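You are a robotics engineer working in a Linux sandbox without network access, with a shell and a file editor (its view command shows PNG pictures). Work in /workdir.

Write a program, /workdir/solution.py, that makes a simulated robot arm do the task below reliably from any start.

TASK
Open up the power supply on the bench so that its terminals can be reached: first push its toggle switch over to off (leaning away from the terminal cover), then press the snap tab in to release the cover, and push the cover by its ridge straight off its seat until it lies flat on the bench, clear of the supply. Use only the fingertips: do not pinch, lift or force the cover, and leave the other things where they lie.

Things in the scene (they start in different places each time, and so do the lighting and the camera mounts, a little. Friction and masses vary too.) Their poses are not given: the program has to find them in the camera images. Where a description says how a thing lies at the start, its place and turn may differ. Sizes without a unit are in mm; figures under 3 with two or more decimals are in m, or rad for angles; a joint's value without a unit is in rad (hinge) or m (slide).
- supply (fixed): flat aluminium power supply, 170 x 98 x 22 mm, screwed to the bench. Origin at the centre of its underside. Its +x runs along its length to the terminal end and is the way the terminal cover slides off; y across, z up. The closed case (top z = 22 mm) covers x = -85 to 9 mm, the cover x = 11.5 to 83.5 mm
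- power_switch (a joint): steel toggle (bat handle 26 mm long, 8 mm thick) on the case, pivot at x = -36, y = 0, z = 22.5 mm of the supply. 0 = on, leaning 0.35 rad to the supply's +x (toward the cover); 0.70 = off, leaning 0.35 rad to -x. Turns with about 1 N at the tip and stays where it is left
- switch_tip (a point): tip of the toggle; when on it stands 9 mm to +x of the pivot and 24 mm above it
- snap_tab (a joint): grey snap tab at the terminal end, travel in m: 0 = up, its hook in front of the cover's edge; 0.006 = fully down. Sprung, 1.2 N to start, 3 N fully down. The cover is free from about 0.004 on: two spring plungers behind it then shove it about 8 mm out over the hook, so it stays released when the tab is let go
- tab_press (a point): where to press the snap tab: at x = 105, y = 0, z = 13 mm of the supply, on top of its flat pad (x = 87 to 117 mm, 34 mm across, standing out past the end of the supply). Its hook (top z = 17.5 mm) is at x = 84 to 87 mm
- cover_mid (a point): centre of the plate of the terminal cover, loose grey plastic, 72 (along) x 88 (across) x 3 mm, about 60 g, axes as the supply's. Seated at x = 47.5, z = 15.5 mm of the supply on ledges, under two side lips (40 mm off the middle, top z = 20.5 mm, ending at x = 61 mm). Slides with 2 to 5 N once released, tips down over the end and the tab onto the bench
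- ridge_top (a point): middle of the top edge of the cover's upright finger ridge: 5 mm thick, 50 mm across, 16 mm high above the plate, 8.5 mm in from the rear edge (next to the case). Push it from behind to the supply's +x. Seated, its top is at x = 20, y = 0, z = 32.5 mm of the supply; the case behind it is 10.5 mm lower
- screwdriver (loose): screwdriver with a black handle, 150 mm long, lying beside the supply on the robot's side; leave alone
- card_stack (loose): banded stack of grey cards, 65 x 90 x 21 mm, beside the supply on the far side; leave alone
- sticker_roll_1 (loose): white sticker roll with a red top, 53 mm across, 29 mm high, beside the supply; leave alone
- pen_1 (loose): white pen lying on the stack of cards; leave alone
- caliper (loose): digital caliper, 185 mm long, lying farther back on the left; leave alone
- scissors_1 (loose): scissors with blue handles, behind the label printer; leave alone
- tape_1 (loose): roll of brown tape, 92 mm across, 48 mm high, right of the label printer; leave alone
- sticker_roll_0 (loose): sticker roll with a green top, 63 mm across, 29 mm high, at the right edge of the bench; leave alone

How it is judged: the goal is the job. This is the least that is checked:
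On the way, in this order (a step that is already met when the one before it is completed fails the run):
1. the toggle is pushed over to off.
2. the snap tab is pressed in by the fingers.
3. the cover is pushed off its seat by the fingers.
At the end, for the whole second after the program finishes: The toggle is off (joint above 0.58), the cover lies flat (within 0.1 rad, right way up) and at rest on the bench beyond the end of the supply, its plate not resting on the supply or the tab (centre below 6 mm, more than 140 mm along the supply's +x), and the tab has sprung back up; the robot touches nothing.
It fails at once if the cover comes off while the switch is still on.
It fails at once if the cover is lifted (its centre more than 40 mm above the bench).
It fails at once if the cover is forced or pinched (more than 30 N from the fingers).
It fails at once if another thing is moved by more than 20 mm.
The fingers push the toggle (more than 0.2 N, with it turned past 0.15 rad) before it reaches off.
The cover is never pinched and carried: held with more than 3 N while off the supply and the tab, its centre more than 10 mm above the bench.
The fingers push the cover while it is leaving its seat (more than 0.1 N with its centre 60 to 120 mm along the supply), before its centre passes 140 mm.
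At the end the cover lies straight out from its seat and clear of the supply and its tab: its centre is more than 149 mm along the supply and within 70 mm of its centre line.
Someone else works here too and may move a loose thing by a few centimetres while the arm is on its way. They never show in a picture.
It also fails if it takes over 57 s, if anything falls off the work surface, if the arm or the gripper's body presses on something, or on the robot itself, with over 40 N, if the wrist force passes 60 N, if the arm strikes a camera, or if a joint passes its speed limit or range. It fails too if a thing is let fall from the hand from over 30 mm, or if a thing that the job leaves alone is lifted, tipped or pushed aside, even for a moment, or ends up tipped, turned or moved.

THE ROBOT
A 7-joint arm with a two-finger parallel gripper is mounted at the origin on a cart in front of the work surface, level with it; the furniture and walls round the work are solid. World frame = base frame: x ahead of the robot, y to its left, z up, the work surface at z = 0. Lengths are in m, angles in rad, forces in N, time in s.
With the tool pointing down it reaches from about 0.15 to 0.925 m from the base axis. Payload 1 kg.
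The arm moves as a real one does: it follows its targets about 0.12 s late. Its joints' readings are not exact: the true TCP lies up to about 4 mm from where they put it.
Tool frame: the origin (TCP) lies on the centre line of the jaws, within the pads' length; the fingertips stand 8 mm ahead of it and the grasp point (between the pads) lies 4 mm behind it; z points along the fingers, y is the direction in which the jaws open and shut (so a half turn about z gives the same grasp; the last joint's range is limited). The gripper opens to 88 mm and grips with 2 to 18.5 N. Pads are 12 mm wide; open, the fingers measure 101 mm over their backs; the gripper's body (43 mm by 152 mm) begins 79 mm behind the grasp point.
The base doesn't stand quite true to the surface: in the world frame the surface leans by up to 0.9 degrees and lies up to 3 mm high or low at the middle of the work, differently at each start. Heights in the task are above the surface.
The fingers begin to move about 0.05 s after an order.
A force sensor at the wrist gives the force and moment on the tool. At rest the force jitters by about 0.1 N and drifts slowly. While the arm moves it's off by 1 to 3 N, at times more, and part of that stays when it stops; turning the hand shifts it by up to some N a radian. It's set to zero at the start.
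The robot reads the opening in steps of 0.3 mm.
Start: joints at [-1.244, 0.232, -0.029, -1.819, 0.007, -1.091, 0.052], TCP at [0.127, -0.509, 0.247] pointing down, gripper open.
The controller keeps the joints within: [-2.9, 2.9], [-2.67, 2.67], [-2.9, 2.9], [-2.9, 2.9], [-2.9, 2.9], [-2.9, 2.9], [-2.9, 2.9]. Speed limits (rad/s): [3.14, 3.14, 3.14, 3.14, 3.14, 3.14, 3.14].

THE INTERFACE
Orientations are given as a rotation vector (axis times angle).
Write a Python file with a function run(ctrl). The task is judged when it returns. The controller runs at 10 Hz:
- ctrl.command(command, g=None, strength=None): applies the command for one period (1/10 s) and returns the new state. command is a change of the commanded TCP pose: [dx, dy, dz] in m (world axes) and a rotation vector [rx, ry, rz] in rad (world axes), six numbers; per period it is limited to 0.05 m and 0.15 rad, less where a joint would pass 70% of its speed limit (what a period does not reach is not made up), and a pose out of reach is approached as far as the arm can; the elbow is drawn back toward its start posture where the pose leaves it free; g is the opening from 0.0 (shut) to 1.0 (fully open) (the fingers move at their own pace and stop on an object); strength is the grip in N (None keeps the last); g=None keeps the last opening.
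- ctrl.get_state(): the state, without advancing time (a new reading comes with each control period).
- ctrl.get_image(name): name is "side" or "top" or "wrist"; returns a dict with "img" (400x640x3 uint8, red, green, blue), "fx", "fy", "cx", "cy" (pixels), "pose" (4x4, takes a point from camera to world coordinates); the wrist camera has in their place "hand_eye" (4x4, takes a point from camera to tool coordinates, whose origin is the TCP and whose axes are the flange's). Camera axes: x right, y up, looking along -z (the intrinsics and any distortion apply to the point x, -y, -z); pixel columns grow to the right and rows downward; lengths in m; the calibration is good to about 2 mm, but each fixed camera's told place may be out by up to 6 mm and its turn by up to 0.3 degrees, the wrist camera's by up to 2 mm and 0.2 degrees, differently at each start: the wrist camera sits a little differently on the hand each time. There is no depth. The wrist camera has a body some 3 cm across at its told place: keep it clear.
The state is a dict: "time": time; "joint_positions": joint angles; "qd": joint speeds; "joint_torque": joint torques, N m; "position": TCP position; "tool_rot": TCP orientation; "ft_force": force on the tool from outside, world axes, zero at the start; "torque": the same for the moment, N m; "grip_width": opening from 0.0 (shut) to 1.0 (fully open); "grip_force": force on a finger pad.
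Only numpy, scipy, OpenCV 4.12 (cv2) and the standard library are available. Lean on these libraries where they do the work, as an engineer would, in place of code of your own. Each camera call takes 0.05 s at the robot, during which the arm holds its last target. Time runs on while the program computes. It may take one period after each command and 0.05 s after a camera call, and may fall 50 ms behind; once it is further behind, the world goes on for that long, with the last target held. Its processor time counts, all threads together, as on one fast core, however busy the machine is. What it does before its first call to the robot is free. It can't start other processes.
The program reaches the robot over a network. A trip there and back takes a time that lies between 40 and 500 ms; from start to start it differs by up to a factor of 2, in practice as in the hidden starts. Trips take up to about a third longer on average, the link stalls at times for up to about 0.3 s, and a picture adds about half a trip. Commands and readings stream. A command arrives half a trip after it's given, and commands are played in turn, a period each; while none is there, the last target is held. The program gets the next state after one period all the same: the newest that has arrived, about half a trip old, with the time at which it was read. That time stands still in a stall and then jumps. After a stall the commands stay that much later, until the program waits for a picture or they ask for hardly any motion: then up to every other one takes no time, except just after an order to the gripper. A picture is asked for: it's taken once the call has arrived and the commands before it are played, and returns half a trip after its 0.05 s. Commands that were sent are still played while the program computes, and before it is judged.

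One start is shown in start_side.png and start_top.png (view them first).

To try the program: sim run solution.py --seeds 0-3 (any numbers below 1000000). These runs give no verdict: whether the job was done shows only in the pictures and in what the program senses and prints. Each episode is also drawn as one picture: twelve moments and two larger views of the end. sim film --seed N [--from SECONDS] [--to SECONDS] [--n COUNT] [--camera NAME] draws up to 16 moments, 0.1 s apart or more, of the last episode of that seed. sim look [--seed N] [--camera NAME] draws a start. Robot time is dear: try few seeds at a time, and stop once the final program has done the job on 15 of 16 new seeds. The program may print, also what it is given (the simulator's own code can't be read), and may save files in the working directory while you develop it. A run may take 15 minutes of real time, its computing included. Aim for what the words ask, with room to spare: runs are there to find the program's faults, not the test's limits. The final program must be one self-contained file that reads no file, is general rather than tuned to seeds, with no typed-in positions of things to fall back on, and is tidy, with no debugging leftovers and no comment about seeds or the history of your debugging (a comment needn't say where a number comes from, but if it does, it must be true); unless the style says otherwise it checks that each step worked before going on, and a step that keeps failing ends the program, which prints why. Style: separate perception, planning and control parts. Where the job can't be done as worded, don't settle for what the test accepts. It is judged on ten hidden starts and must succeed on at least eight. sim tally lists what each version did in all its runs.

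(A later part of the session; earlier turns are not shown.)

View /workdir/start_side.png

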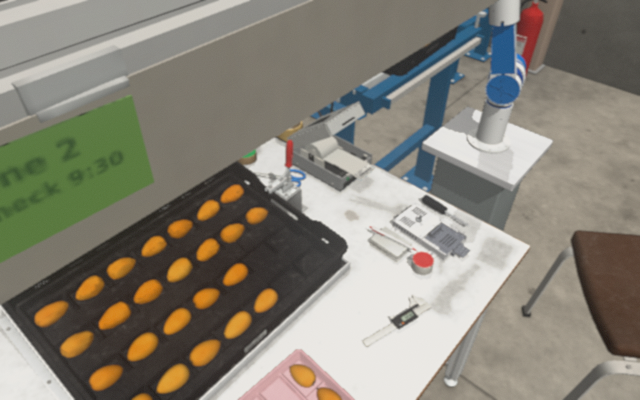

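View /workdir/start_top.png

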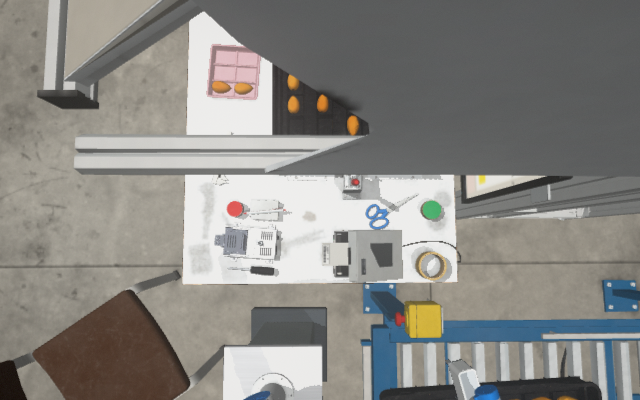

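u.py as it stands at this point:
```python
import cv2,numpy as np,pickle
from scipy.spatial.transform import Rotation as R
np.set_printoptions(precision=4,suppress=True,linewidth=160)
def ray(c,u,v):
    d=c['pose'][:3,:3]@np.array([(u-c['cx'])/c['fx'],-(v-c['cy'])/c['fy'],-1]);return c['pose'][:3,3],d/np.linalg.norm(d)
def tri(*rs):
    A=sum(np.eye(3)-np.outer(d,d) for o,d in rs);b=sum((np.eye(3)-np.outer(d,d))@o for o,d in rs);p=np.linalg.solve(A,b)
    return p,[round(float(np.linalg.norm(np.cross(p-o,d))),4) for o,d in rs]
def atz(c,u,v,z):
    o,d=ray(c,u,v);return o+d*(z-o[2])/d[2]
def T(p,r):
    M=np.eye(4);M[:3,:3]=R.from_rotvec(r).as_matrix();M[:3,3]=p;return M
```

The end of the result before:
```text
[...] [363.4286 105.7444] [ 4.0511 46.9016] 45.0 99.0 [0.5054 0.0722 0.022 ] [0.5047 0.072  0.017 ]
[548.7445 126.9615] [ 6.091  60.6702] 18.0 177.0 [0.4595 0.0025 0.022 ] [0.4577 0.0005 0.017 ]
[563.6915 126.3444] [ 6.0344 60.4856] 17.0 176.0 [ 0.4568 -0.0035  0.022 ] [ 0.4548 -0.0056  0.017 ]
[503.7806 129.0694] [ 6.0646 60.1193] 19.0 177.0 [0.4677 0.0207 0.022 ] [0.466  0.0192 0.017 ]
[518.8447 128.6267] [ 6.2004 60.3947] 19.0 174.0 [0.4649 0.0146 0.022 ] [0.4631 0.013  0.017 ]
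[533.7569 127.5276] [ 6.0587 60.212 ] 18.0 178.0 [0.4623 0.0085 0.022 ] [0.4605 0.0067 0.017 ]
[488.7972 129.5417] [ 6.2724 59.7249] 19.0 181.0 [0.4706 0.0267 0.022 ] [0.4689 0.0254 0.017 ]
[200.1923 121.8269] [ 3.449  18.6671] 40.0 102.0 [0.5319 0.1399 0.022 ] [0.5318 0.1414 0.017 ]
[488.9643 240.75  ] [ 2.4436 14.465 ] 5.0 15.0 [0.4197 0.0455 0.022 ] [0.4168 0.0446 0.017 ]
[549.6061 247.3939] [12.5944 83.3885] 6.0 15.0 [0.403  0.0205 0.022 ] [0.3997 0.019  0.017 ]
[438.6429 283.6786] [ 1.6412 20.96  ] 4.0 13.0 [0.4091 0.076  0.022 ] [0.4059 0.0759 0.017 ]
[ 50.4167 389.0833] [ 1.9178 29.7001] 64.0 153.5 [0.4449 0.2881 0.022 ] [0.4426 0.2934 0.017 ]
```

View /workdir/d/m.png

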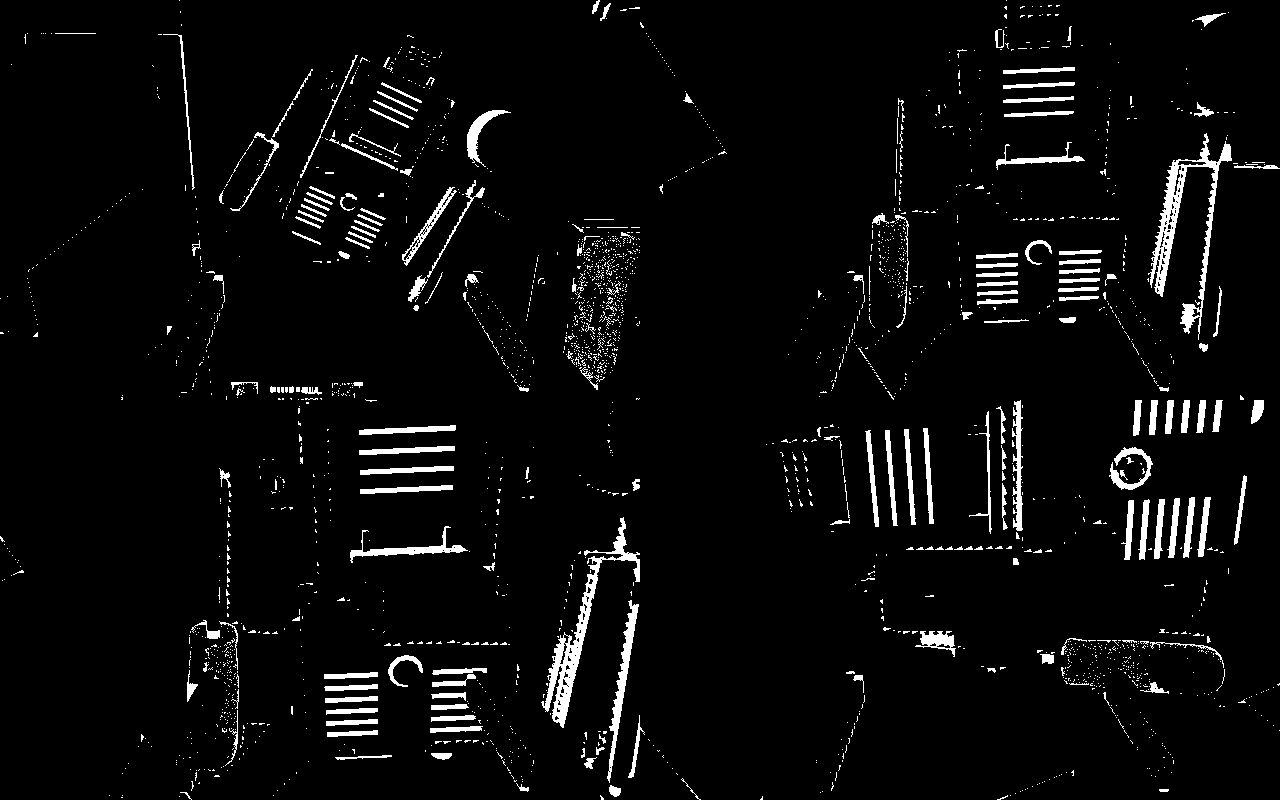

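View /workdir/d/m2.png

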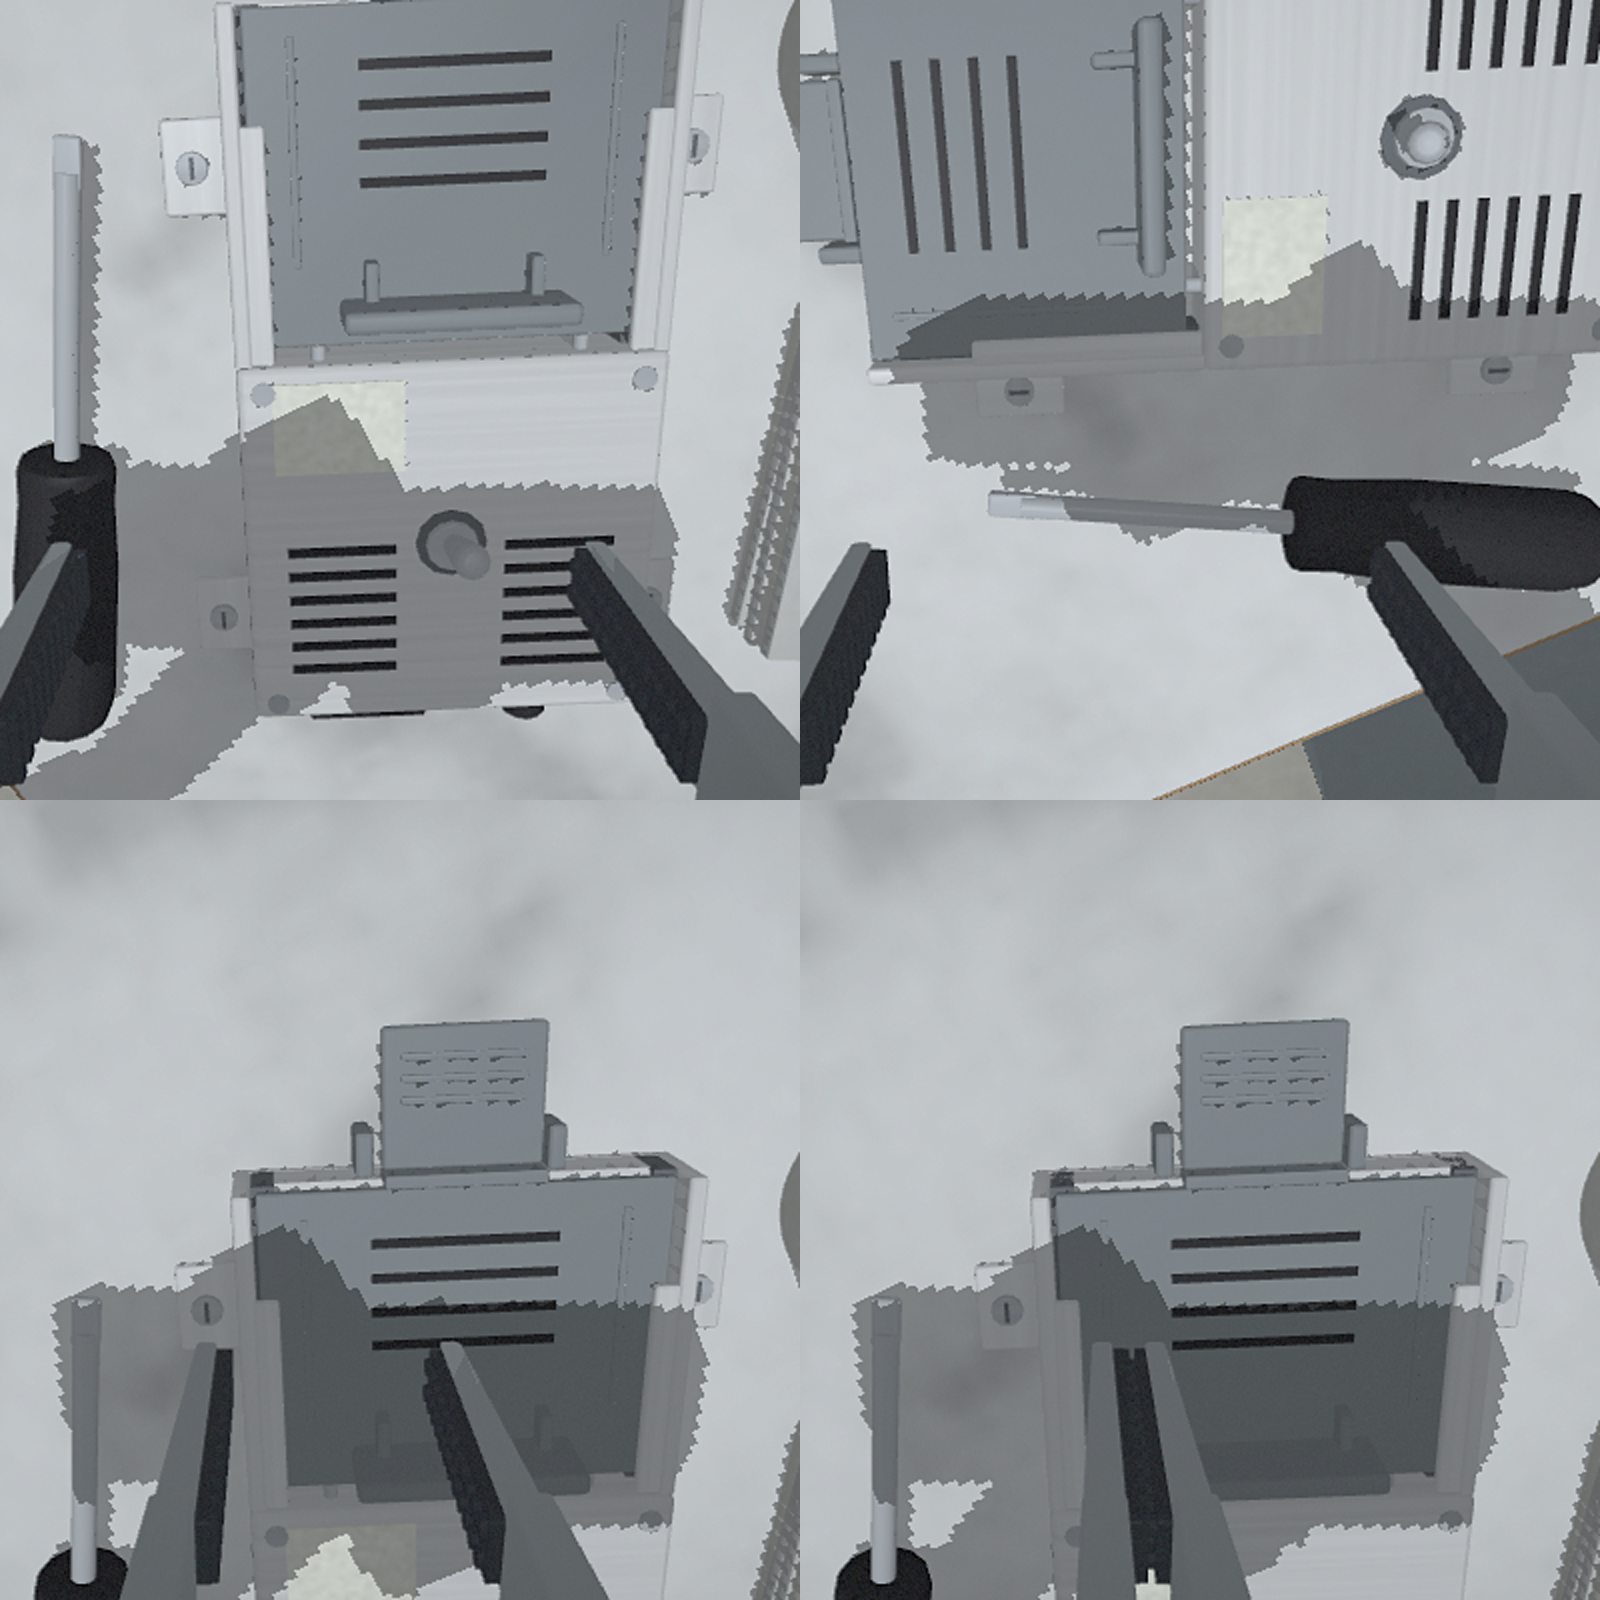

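```bash
cd /workdir; cat > a2.py <<'E'
from u import *
o=pickle.load(open('d/p1.pkl','rb'))
for i in o:
    if 'hand_eye' in i: i['pose']=T(i['state']['position'],i['state']['tool_rot'])@i['hand_eye']
print(tri(ray(o[0],321.863,191.89),ray(o[1],356.537,255.45),ray(o[2],350.468,275.25)))
print(tri(ray(o[0],400.96,92.25),ray(o[1],398.55,70.03),ray(o[2],407.03,29.66),ray(o[5],412.7,219.8)))
def proj(c,P):
    q=(P-c['pose'][:3,3])@c['pose'][:3,:3];return np.stack([c['cx']+c['fx']*q[...,0]/-q[...,2],c['cy']+c['fy']*q[...,1]/q[...,2]],-1)
c=o[1];dz=0.004
L=np.array([atz(c,*p,.022+dz) for p in [(356.537,255.4506),(356.3025,264.9383),(356.8846,274.1731),(357.28,283.34),(357.0816,292.4082),(357.0065,301.2645)]])
Rr=np.array([atz(c,*p,.022+dz) for p in [(439.4815,251.9012),(439.6875,261.325),(438.8581,270.7419),(438.7662,279.9026),(437.9221,288.9675),(438.0444,297.763)]])
C=np.array([atz(c,*p,.017+dz) for p in [(398.554,70.0252),(398.6374,84.8352),(397.916,99.3473),(398.5299,113.5378)]])
m=(L.mean(0)+Rr.mean(0))/2;ex=C.mean(0)-m;ex[2]=0;ex/=np.linalg.norm(ex);ey=np.cross([0,0,1],ex);A=np.array([ex,ey,[0,0,1]])
O=m+ex*.05375;O[2]=dz
print((np.vstack([L,Rr,C])-O)@A.T*1000)
ims=[]
for z in (22,17,13):
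    X,Y=np.meshgrid(np.arange(-100,130,1/7),np.arange(60,-60,-1/7) if z==22 else np.arange(50,-20,-1/7))
    uv=proj(c,O+np.stack([X,Y,X*0+z],-1)@A/1000).astype(np.float32)
    im=cv2.remap((255*(c['img'][:,:,::-1]/255)**.6).astype(np.uint8),uv,None,cv2.INTER_CUBIC)
    for x in {22:(-85,-36,9),17:(11.5,83.5),13:(117,)}[z]: im[::4,int((x+100)*7)]=(0,0,255)
    for y in {22:(-49,0,49),17:(44,0),13:(17,-17)}[z]: im[int((Y[0,0]-y)*7),::4]=(0,0,255)
    ims.append(im)
cv2.imwrite('d/m.png',np.vstack(ims))
E
python3 a2.py
```

View /workdir/d/m.png

```text
(array([0.4771, 0.0274, 0.0298]), [0.0006, 0.0003, 0.0006])
(array([0.5455, 0.1162, 0.025 ]), [0.0008, 0.0004, 0.001, 0.0005])
[[-37.5501  25.9492  22.    ]
 [-44.1081  26.2098  22.    ]
 [-50.6033  25.9529  22.    ]
 [-57.1357  25.8109  22.    ]
 [-63.6712  26.0477  22.    ]
 [-70.1452  26.2053  22.    ]
 [-37.3513 -25.8394  22.    ]
 [-43.857  -26.2206  22.    ]
 [-50.4216 -25.952   22.    ]
 [-56.9168 -26.1424  22.    ]
 [-63.4124 -25.8504  22.    ]
 [-69.8274 -26.171   22.    ]
 [ 73.2177   0.0529  17.    ]
 [ 65.1105  -0.0849  17.    ]
 [ 57.0315   0.2365  17.    ]
 [ 48.9462  -0.2044  17.    ]]
```

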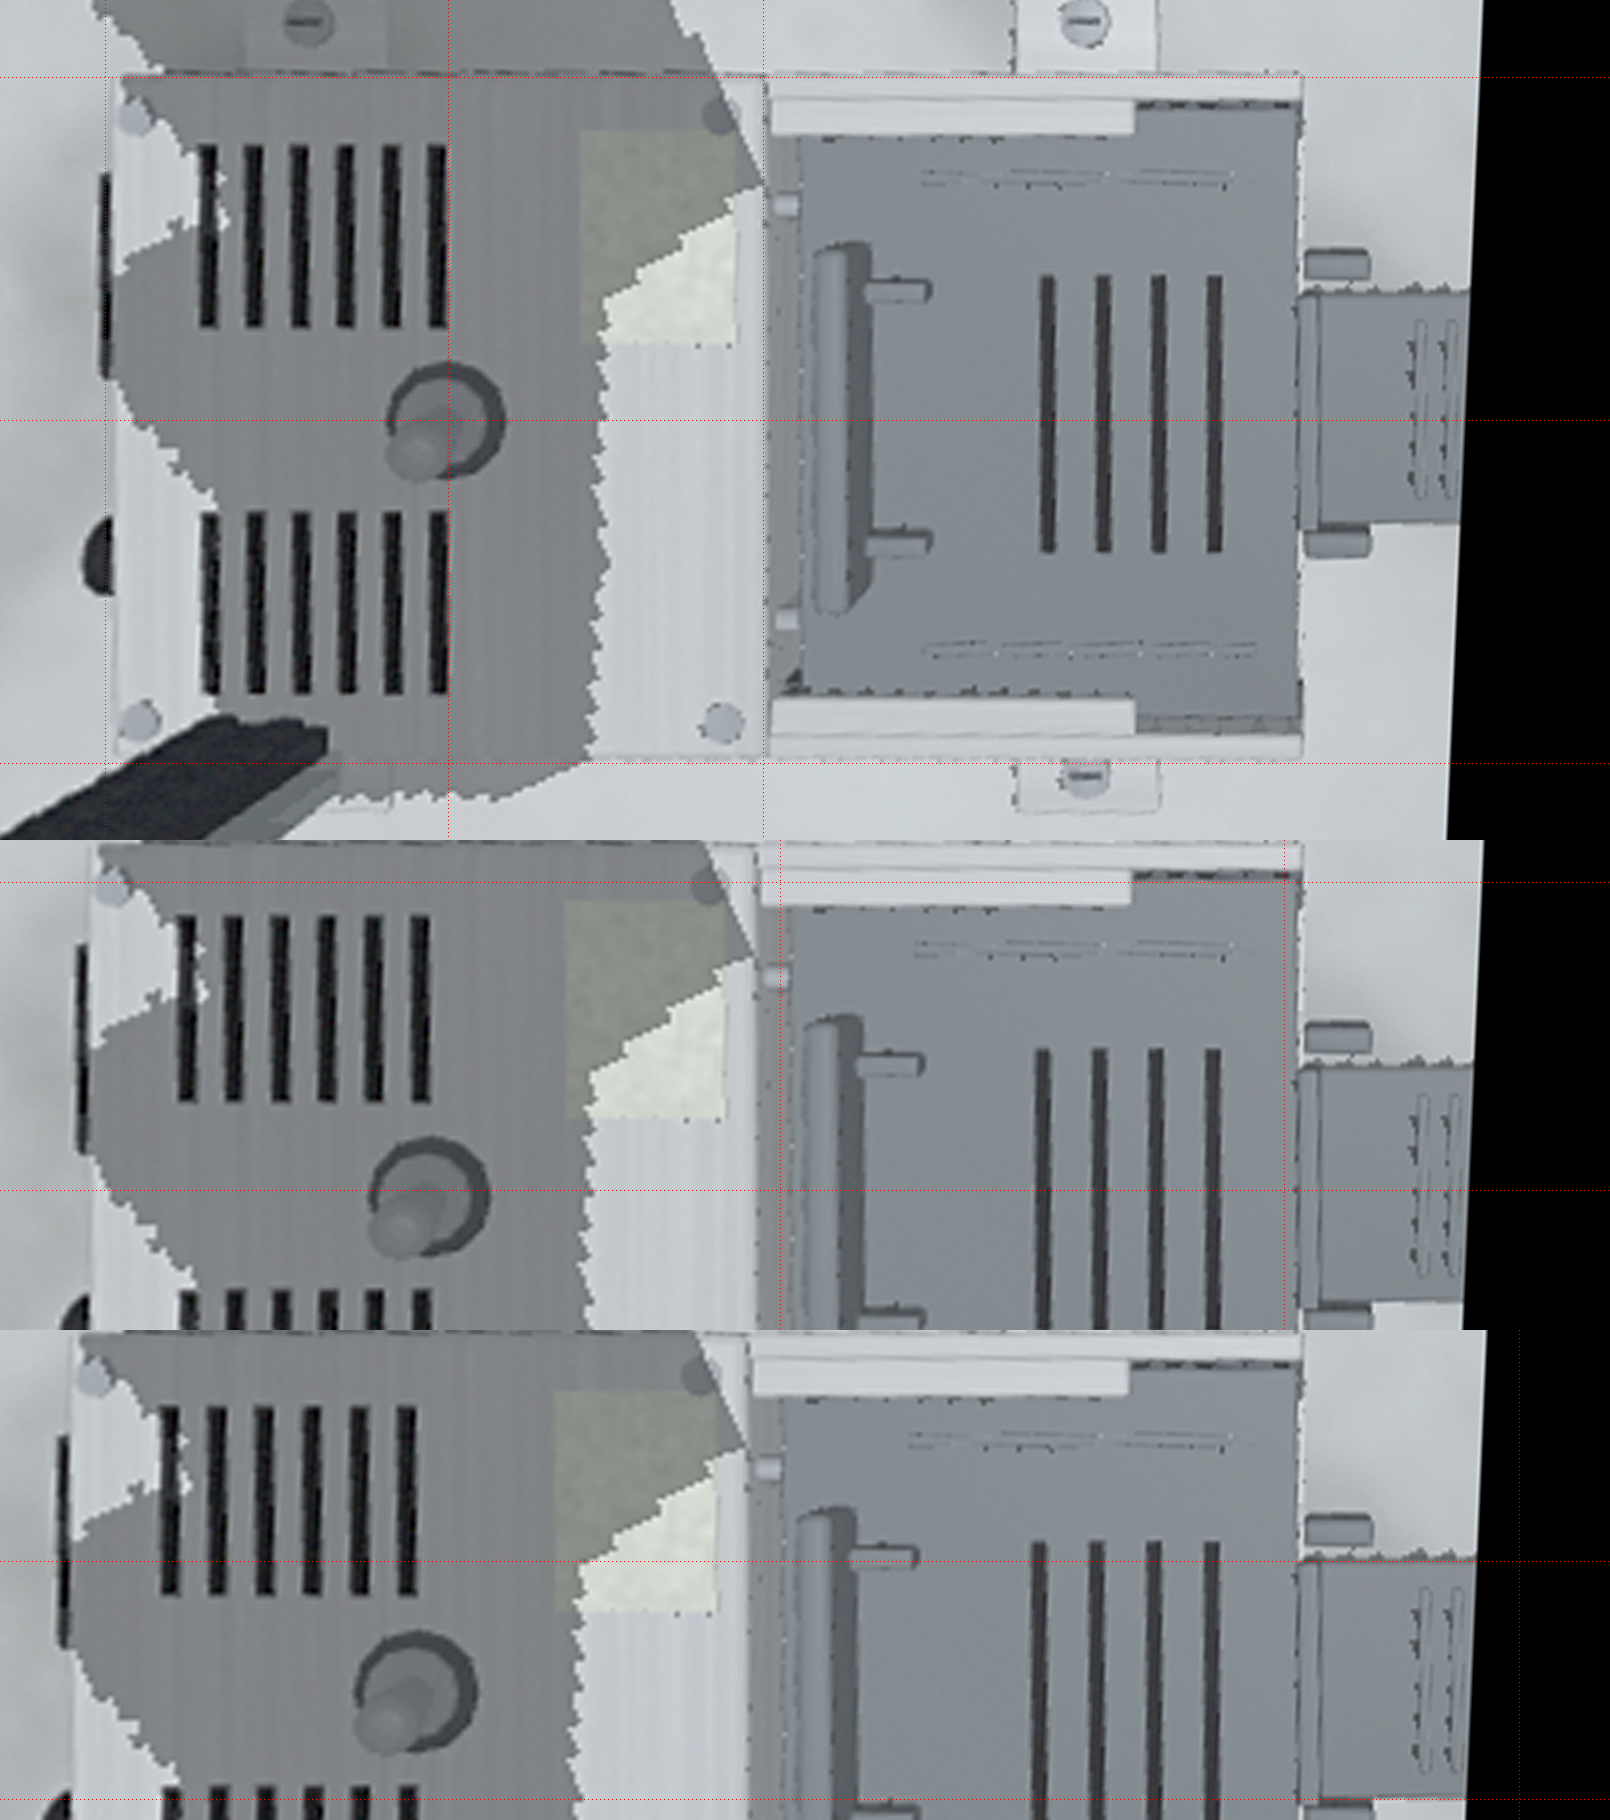

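```bash
cd /workdir; cat > solution.py <<'E'
"""Open the power supply: toggle off, press the snap tab, slide the cover onto the bench.

The top camera finds the supply roughly. The wrist camera fixes its pose, and later the
cover's, from their dark vent slots. The wrist force finds the toggle's end stop and the
height of the tab. Lengths are in m and angles in rad; MM marks figures given in mm.
"""
from dataclasses import dataclass

import cv2
import numpy as np
from scipy.interpolate import PchipInterpolator
from scipy.optimize import least_squares
from scipy.spatial.transform import Rotation

MM = 1e-3
PERIOD = 0.1
TIME_LIMIT = 57.0

# The hand.
TIP_AHEAD = 8 * MM              # fingertips ahead of the TCP
FINGER_HALF = 6 * MM            # half the width of a finger
FULL_OPENING = 88 * MM

# The supply, in its own frame.
CASE_TOP = 22 * MM
TOGGLE_PIVOT = np.array([-36, 0, 22.5]) * MM
TOGGLE_LEAN = 0.35
TOGGLE_LENGTH = 26 * MM
TOGGLE_RADIUS = 4 * MM
COLLAR_RADIUS = 7.3 * MM        # middle of the dark ring round the toggle's foot
COLLAR_TOP = 24 * MM
TAB_PRESS = np.array([105, 0, 13]) * MM
TAB_END = 117 * MM
COVER_SEAT = np.array([47.5, 0, 15.5]) * MM
COVER_PLAY = 0.5 * MM           # the plungers hold the cover forward against the hook

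# The cover, from the centre of its plate.
COVER_HALF_LENGTH = 36 * MM
COVER_HALF_THICKNESS = 1.5 * MM
RIDGE_BACK = -30 * MM


def slot_ends(xs, y, z, length):
    """End points (n, 2, 3) of slots that run along y, from sizes in mm."""
    return np.array([[[x, y - length / 2, z], [x, y + length / 2, z]] for x in xs]) * MM


# The vent slots, measured in wrist pictures against the supply's stated sizes.
CASE_SLOTS = np.vstack([slot_ends(-38.5 - 6.5 * np.arange(6), y, 22, 26) for y in (-26, 26)])
COVER_SLOTS = slot_ends(8.0 * np.arange(4), 0, 1.5, 40)
CLOSED_SLOTS = np.vstack([CASE_SLOTS, COVER_SLOTS + COVER_SEAT + [COVER_PLAY, 0, 0]])


class StepFailed(Exception):
    """The job cannot go on; the message says why."""


def make_frame(position, rotvec=(0, 0, 0)):
    frame = np.eye(4)
    frame[:3, :3] = Rotation.from_rotvec(rotvec).as_matrix()
    frame[:3, 3] = position
    return frame


def transform(frame, points):
    return np.asarray(points) @ frame[:3, :3].T + frame[:3, 3]


def heading(frame):
    return np.arctan2(frame[1, 0], frame[0, 0])


def wrap(angle):
    return (angle + np.pi) % (2 * np.pi) - np.pi


# --------------------------------------------------------------------------- perception

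class View:
    """A picture together with the pose of the camera that took it."""

    def __init__(self, shot, pose):
        self.grey = cv2.cvtColor(shot["img"], cv2.COLOR_RGB2GRAY).astype(np.float32)
        self.focal = np.array([shot["fx"], shot["fy"]])
        self.centre = np.array([shot["cx"], shot["cy"]])
        self.from_world = np.linalg.inv(pose)

    def project(self, frame, points):
        """Pixels of points given in a frame."""
        q = transform(self.from_world @ frame, points) * [1, -1, -1]
        return q[..., :2] / q[..., 2:] * self.focal + self.centre

    def sample(self, frame, points):
        """Brightness at a (rows, columns, 3) array of points given in a frame."""
        pixels = self.project(frame, points).astype(np.float32)
        return cv2.remap(self.grey, pixels, None, cv2.INTER_LINEAR,
                         borderMode=cv2.BORDER_REPLICATE)


@dataclass
class Cover:
    """How the cover lies, in the supply's frame."""
    centre: np.ndarray
    turn: float
    tilt: float

    def __str__(self):
        x, y, z = self.centre / MM
        return (f"centre ({x:.1f}, {y:.1f}, {z:.1f}) mm, "
                f"turned {self.turn:.2f} rad, tilted {self.tilt:.2f} rad")


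def plane_grid(x_range, y_range, z, step):
    """Points of a level plane: x grows along the columns, y along the rows."""
    x, y = np.meshgrid(np.arange(*x_range, step), np.arange(*y_range, step))
    return np.stack([x, y, np.full_like(x, z)], axis=-1)


def supply_sketch(points):
    """Rough brightness of the closed supply on the pale bench, seen from above."""
    x, y = points[..., 0] / MM, np.abs(points[..., 1]) / MM
    sketch = np.ones(x.shape, np.float32)
    sketch[(x > 11.5) & (x < 84) & (y < 42)] = 0.6              # cover
    sketch[(x >= 84) & (x < 117) & (y < 17)] = 0.6              # tab
    sketch[(x > 45) & (x < 75) & (y < 20)] = 0.5                # vents of the cover
    sketch[(x > -73) & (x < -36) & (y > 13) & (y < 39)] = 0.7   # vents of the case
    sketch[np.hypot(x + 36, y) < 8] = 0.7                       # toggle
    return cv2.GaussianBlur(sketch, (0, 0), 1.0)


def find_supply_roughly(view):
    """The supply's frame from the top camera, by matching its sketch at every turn."""
    step, half, middle = 4 * MM, 0.122, np.array([0.02, 0, 0])
    area = plane_grid((0.15, 0.95), (-0.7, 0.7), CASE_TOP, step)
    plan = cv2.GaussianBlur(view.sample(np.eye(4), area), (0, 0), 1.0)
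    patch = plane_grid((-half + step / 2, half), (-half + step / 2, half), 0, step)
    margin = len(patch) // 2
    best_score, best = 0.6, None
    for yaw in np.radians(np.arange(-180, 180, 5)):
        local = transform(make_frame(middle, [0, 0, -yaw]), patch)
        mask = (np.abs(local - middle)[..., :2] < [0.108, 0.056]).all(axis=-1)
        scores = cv2.matchTemplate(plan, supply_sketch(local), cv2.TM_CCOEFF_NORMED,
                                   mask=mask.astype(np.float32))
        scores[~(np.abs(scores) <= 1)] = 0      # featureless patches divide by zero
        _, score, _, (column, row) = cv2.minMaxLoc(scores)
        if score > best_score:
            place = area[row + margin, column + margin] * [1, 1, 0]
            best_score, best = score, make_frame(place, [0, 0, yaw]) @ make_frame(-middle)
    return best


def find_dark_bars(view, frame, x_range, z):
    """End points (n, 2, 3) of thin dark bars lying about along y in a plane of a frame."""
    step = MM / 3
    grid = plane_grid(x_range, (-0.07, 0.07), z, step)
    plan = view.sample(frame, grid) + 1
    relative = plan / cv2.morphologyEx(plan, cv2.MORPH_CLOSE, np.ones((1, 15)))
    bars = []
    for level in (0.3, 0.4, 0.5, 0.6, 0.7, 0.8):     # light and shadow need different levels
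        dark = cv2.morphologyEx((relative < level).astype(np.uint8), cv2.MORPH_OPEN,
                                np.ones((9, 1)))
        for contour in cv2.findContours(dark, cv2.RETR_LIST, cv2.CHAIN_APPROX_SIMPLE)[0]:
            m = cv2.moments(contour)
            if m["m00"] < 100:
                continue
            spread = np.array([[m["mu20"], m["mu11"]], [m["mu11"], m["mu02"]]]) / m["m00"]
            variances, axes = np.linalg.eigh(spread)
            width, length = (np.sqrt(12 * variances) + 1) * step
            if 1.2 * MM < width < 3.4 * MM and 22 * MM < length < 46 * MM:
                centre = grid[0, 0] + np.array([m["m10"], m["m01"], 0]) / m["m00"] * step
                along = np.append(axes[:, 1], 0) * np.sign(axes[1, 1]) * length / 2
                bars.append([centre - along, centre + along])
    return np.reshape(bars, (-1, 2, 3))


def match_slots(slots, bars):
    """Pair slots with bars, laying each slot on each bar in turn; keep the fullest pairing."""
    best = slots[:0], bars[:0]
    for bar in bars:
        along = bar[1] - bar[0]
        turned = transform(make_frame(0, [0, 0, np.arctan2(-along[0], along[1])]), slots)
        for anchor in turned:
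            if np.linalg.norm(anchor[1] - anchor[0] - along) > 4 * MM:
                continue
            placed = turned + bar.mean(axis=0) - anchor.mean(axis=0)
            near = np.abs(placed[:, None] - bars).max(axis=(2, 3)) < 2.5 * MM
            seen = near.any(axis=1)
            if seen.sum() > len(best[0]):
                best = slots[seen], np.array([np.median(bars[n], axis=0) for n in near[seen]])
            if seen.all():
                return best
    return best


def fit_slots(view, frame, slots, bars, tilt_spread):
    """Pose, within a frame, of a nearly level body whose slots were seen as these bars."""
    pixels, pixel_noise = view.project(frame, bars), 0.3

    def misfit(p):
        return (view.project(frame @ make_frame(p[:3], p[3:]), slots) - pixels).ravel()

    def residuals(p):
        return np.concatenate([misfit(p) / pixel_noise, p[3:5] / tilt_spread])

    guess = np.concatenate([(bars - slots).mean(axis=(0, 1)), np.zeros(3)])
    p = least_squares(residuals, guess, loss="soft_l1", x_scale=[MM] * 3 + [0.01] * 3).x
    return make_frame(p[:3], p[3:]) if np.median(np.abs(misfit(p))) < 1.0 else None


def locate_supply(view, rough):
    """The closed supply's frame from a wrist view, or None."""
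    slots, bars = match_slots(CLOSED_SLOTS, find_dark_bars(view, rough, (-0.11, 0.11), CASE_TOP))
    if len(slots) < len(CLOSED_SLOTS) - 2:      # with fewer, a match one row out is possible
        return None
    pose = fit_slots(view, rough, slots, bars, tilt_spread=0.01)
    return None if pose is None else rough @ pose


def locate_cover(view, supply, expected):
    """The cover from a wrist view, looked for round an expected centre, or None."""
    x_range = (expected[0] - 0.06, expected[0] + 0.08)
    bars = find_dark_bars(view, supply, x_range, expected[2] + COVER_HALF_THICKNESS)
    slots, bars = match_slots(COVER_SLOTS, bars)
    if len(slots) < len(COVER_SLOTS):
        return None
    pose = fit_slots(view, supply, slots, bars, tilt_spread=0.1)
    return None if pose is None else Cover(pose[:3, 3], heading(pose), np.arccos(pose[2, 2]))
E
for s in $(seq 7 20); do sim look --seed $s --camera top >/dev/null; done
cat > a3.py <<'E'
from u import *
import time,re
src=open('solution.py').read().replace("        if score > best_score:","        SC.append((score,yaw,*area[row+margin,column+margin][:2]))\n        if score > best_score:")
SC=[];exec(src)
t=pickle.load(open('d/p0.pkl','rb'))['top'];cs=[]
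for i in [0,1,2,3,4,5,6]+list(range(8,22)):
    s=dict(t)
    if i: s['img']=cv2.imread(f'pics/look_{i}.png')[:,:,::-1].copy()
    SC.clear();t0=time.process_time();f=find_supply_roughly(View(s,s['pose']));S=np.array(SC)
    oth=S[(np.abs(wrap(S[:,1]-heading(f)))>.6)|(np.linalg.norm(S[:,2:]-f[:2,3],axis=1)>.07)]
    print(i,f[:3,3],round(heading(f),2),S[:,0].max().round(2),oth[oth[:,0].argmax()],round(time.process_time()-t0,2))
    if i==0:f0=f
    cs.append(cv2.resize(s['img'][160:300,170:330,::-1],None,fx=2,fy=2))
cv2.imwrite('d/m.png',np.vstack([np.hstack(cs[i:i+5]) for i in (6,11,16)]))
o=pickle.load(open('d/p1.pkl','rb'))
for k in (0,1,2,3,4,5,7):
    i=o[k];v=View(i,T(i['state']['position'],i['state']['tool_rot'])@i['hand_eye'])
    t0=time.process_time();f=locate_supply(v,f0)
    if f is not None: F=f;print(k,f[:3,3],R.from_matrix(f[:3,:3]).as_euler('ZYX'),time.process_time()-t0)
    print(locate_cover(v,F,COVER_SEAT))
E
python3 a3.py
```

View /workdir/d/m.png

```text
0 [0.5175 0.0539 0.    ] 1.13 0.92 [ 0.8187 -1.309   0.53    0.14  ] 0.68
1 [0.5785 0.1179 0.    ] 2.01 0.94 [ 0.816  -0.6109  0.526   0.192 ] 0.66
2 [0.5592 0.0532 0.    ] 1.22 0.81 [ 0.7722 -1.309   0.566   0.14  ] 0.64
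3 [0.5003 0.0241 0.    ] 1.48 0.88 [ 0.7834 -2.1817  0.526   0.108 ] 0.65
4 [0.4563 0.0241 0.    ] 1.48 0.94 [ 0.8211 -2.3562  0.486   0.104 ] 0.66
5 [0.5625 0.0083 0.    ] 1.4 0.92 [ 0.8199 -1.1345  0.558   0.096 ] 0.64
6 [0.5403 0.0041 0.    ] 1.48 0.91 [ 0.8165 -2.4435  0.574   0.084 ] 0.63
8 [0.5608 0.0567 0.    ] 1.31 0.94 [ 0.7968 -1.0472  0.558   0.144 ] 0.65
9 [0.4952 0.0727 0.    ] 1.83 0.84 [ 0.7608 -1.8326  0.494   0.16  ] 0.65
10 [0.5083 0.0721 0.    ] 1.48 0.84 [ 0.8028 -1.1345  0.494   0.156 ] 0.64
11 [0.5455 0.1403 0.    ] 1.75 0.9 [ 0.8204 -0.6981  0.506   0.216 ] 0.63
12 [0.5255 0.0619 0.    ] 1.13 0.91 [ 0.813  -1.5708  0.546   0.148 ] 0.64
13 [0.5088 0.0927 0.    ] 1.31 0.93 [ 0.8314 -1.2217  0.51    0.176 ] 0.64
14 [ 0.5585 -0.0317  0.    ] 1.4 0.91 [ 0.8546 -1.0472  0.55    0.052 ] 0.64
15 [ 0.4728 -0.0073  0.    ] 1.31 0.91 [ 0.7921 -2.3562  0.51    0.076 ] 0.66
16 [0.5352 0.1172 0.    ] 1.22 0.93 [ 0.8164 -2.5307  0.586   0.192 ] 0.66
17 [0.5083 0.0161 0.    ] 1.48 0.92 [ 0.8226 -1.0472  0.498   0.104 ] 0.67
18 [0.4963 0.0081 0.    ] 1.48 0.93 [ 0.8151 -1.0472  0.482   0.096 ] 0.66
19 [ 0.5392 -0.0268  0.    ] 1.22 0.9 [ 0.8464 -1.2217  0.546   0.06  ] 0.74
20 [0.5592 0.0492 0.    ] 1.22 0.93 [ 0.809 -1.309  0.57   0.136] 0.72
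21 [0.498 0.036 0.   ] 1.57 0.88 [ 0.7905 -2.0944  0.518   0.124 ] 0.65
Traceback (most recent call last):
  File "/workdir/a3.py", line 20, in <module>
    print(locate_cover(v,F,COVER_SEAT))
                         ^
NameError: name 'F' is not defined. Did you mean: 'f'?
```

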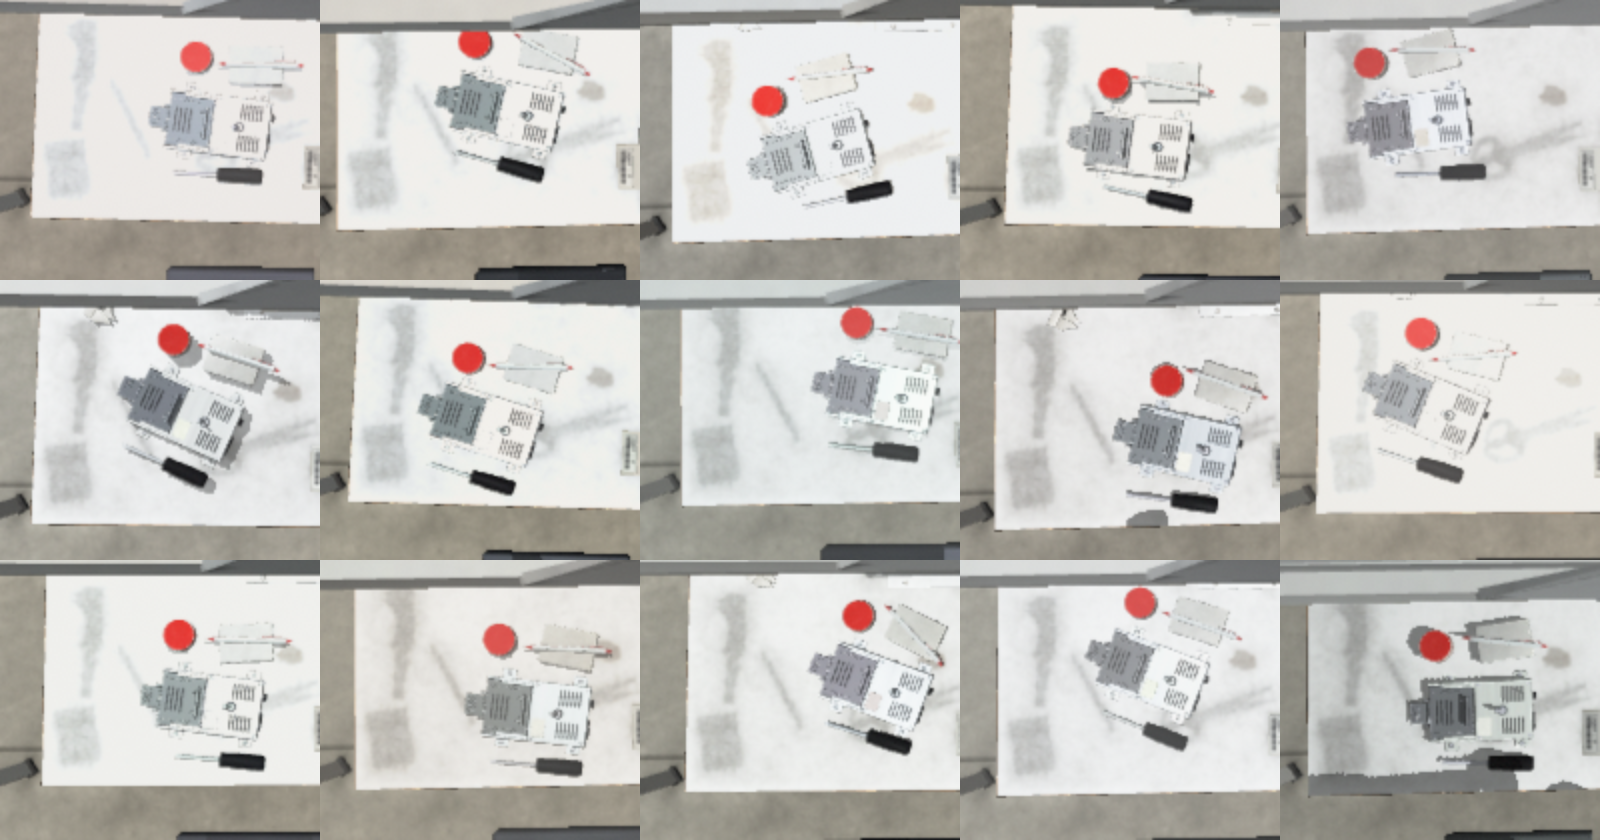

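```bash
cd /workdir; python3 - <<'E'
s=open('solution.py').read()
s=s.replace('''    return cv2.GaussianBlur(sketch, (0, 0), 1.0)
''','''    return sketch


def band_pass(image):
    return cv2.GaussianBlur(image, (0, 0), 1.0) - cv2.GaussianBlur(image, (0, 0), 4.0)
''')
s=s.replace("cv2.GaussianBlur(view.sample(np.eye(4), area), (0, 0), 1.0)","view.sample(np.eye(4), area)\n    # Black things beside the supply must not outweigh its grey cover.\n    plan = band_pass(np.maximum(plan, 0.55 * np.percentile(plan, 95)))")
s=s.replace("""plan, supply_sketch(local), cv2.TM""","""plan, band_pass(supply_sketch(local)), cv2.TM""")
s=s.replace("best_score, best = 0.6, None","best_score, best = 0.5, None")
s=s.replace('''    slots, bars = match_slots(CLOSED_SLOTS, find_dark_bars(view, rough, (-0.11, 0.11), CASE_TOP))
    if len(slots) < len(CLOSED_SLOTS) - 2:      # with fewer, a match one row out is possible
        return None
''','''    case = match_slots(CASE_SLOTS, find_dark_bars(view, rough, (-0.11, 0), CASE_TOP))
    cover = match_slots(SEATED_SLOTS, find_dark_bars(view, rough, (0.01, 0.11), CASE_TOP))
    # One pattern must be unmistakable; the fit then shows if the other is a row out.
    counts = len(case[0]), len(cover[0])
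    if not (counts[0] >= 11 and counts[1] >= 3 or counts[0] >= 8 and counts[1] == 4):
        return None
    slots, bars = (np.vstack(parts) for parts in zip(case, cover))
''')
s=s.replace("CLOSED_SLOTS = np.vstack([CASE_SLOTS, COVER_SLOTS + COVER_SEAT + [COVER_PLAY, 0, 0]])","SEATED_SLOTS = COVER_SLOTS + COVER_SEAT + [COVER_PLAY, 0, 0]")
s=s.replace("np.median(np.abs(misfit(p))) < 1.0","np.percentile(np.abs(misfit(p)), 92) < 1.5")
open('solution.py','w').write(s)
s=open('a3.py').read()
s=s.replace("SC=[];","src=src.replace('    return make_frame(p[:3], p[3:]) if','    print(len(slots),np.percentile(np.abs(misfit(p)),[50,92,100]))\\n    return make_frame(p[:3], p[3:]) if')\nF=None;SC=[];").replace("    print(locate_cover","    if F is not None: print(locate_cover")
open('a3.py','w').write(s)
E
python3 a3.py
```

```text
0 [0.5175 0.0539 0.    ] 1.13 0.8 [ 0.4888 -1.309   0.53    0.14  ] 0.7
1 [0.5785 0.1179 0.    ] 2.01 0.82 [ 0.5039 -0.4363  0.526   0.184 ] 0.72
2 [0.5592 0.0532 0.    ] 1.22 0.66 [ 0.5278  1.5708  0.442  -0.4   ] 0.67
3 [0.5003 0.0201 0.    ] 1.48 0.68 [ 0.4517 -1.309   0.526   0.5   ] 0.64
4 [0.4563 0.0241 0.    ] 1.48 0.82 [ 0.4958 -2.4435  0.49    0.104 ] 0.64
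5 [0.5625 0.0083 0.    ] 1.4 0.78 [ 0.484  -1.0472  0.554   0.092 ] 0.63
6 [0.5403 0.0041 0.    ] 1.48 0.74 [ 0.4805 -1.5708  0.426  -0.58  ] 0.64
8 [0.5625 0.0563 0.    ] 1.4 0.82 [ 0.4657 -1.0472  0.558   0.144 ] 0.65
9 [0.4952 0.0727 0.    ] 1.83 0.68 [ 0.4657 -3.0543  0.358  -0.312 ] 0.63
10 [0.5083 0.0721 0.    ] 1.48 0.68 [ 0.5099 -1.0472  0.494   0.16  ] 0.63
11 [0.5415 0.1403 0.    ] 1.75 0.77 [ 0.4927 -0.6981  0.506   0.216 ] 0.63
12 [0.5255 0.0579 0.    ] 1.13 0.79 [ 0.5073 -1.309   0.538   0.148 ] 0.62
13 [0.5088 0.0927 0.    ] 1.31 0.8 [ 0.5225 -1.1345  0.506   0.176 ] 0.63
14 [ 0.5585 -0.0317  0.    ] 1.4 0.78 [ 0.5128 -1.0472  0.55    0.056 ] 0.66
15 [ 0.4728 -0.0033  0.    ] 1.31 0.74 [ 0.4804 -3.1416  0.346  -0.436 ] 0.64
16 [0.5352 0.1172 0.    ] 1.22 0.79 [ 0.465  -3.0543  0.358  -0.324 ] 0.64
17 [0.5083 0.0161 0.    ] 1.48 0.75 [ 0.5093 -0.9599  0.494   0.1   ] 0.64
18 [0.4963 0.0081 0.    ] 1.48 0.81 [0.4891 2.7925 0.534  0.048 ] 0.62
19 [ 0.5392 -0.0228  0.    ] 1.22 0.75 [ 0.5087 -1.2217  0.546   0.06  ] 0.64
20 [0.5592 0.0492 0.    ] 1.22 0.82 [ 0.4634  1.3963  0.454  -0.392 ] 0.66
21 [0.494 0.036 0.   ] 1.57 0.59 [ 0.4808 -1.2217  0.386   0.04  ] 0.65
16 [0.085  0.2306 0.2855]
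0 [0.5165 0.0511 0.0045] [ 1.1437 -0.0046  0.0035] 0.03756047300000098
4 [0.078  0.1992 0.2829]
centre (48.0, 0.3, 17.5) mm, turned 0.00 rad, tilted 0.02 rad
16 [0.1386 0.4807 1.1253]
1 [0.516  0.0502 0.005 ] [ 1.1443 -0.0082  0.006 ] 0.03721746899999978
4 [0.0489 0.1839 0.2635]
centre (48.1, 0.4, 17.2) mm, turned -0.00 rad, tilted 0.03 rad
13 [0.1141 0.6243 7.3405]
2 [0.5167 0.0501 0.0052] [ 1.1407 -0.0056  0.0115] 0.075895783
4 [0.1388 0.4928 0.5883]
centre (48.0, 0.1, 17.7) mm, turned 0.00 rad, tilted 0.06 rad
4 [0.0879 0.437  0.9159]
centre (47.9, 2.0, 16.8) mm, turned -0.00 rad, tilted 0.01 rad
4 [0.1968 0.631  3.859 ]
centre (48.7, 2.7, 18.1) mm, turned -0.02 rad, tilted 0.05 rad
4 [0.0796 0.2972 0.7465]
centre (47.7, 1.9, 16.4) mm, turned -0.01 rad, tilted 0.01 rad
4 [0.1113 0.6589 0.798 ]
centre (47.9, 6.2, 15.1) mm, turned 0.00 rad, tilted 0.04 rad
```

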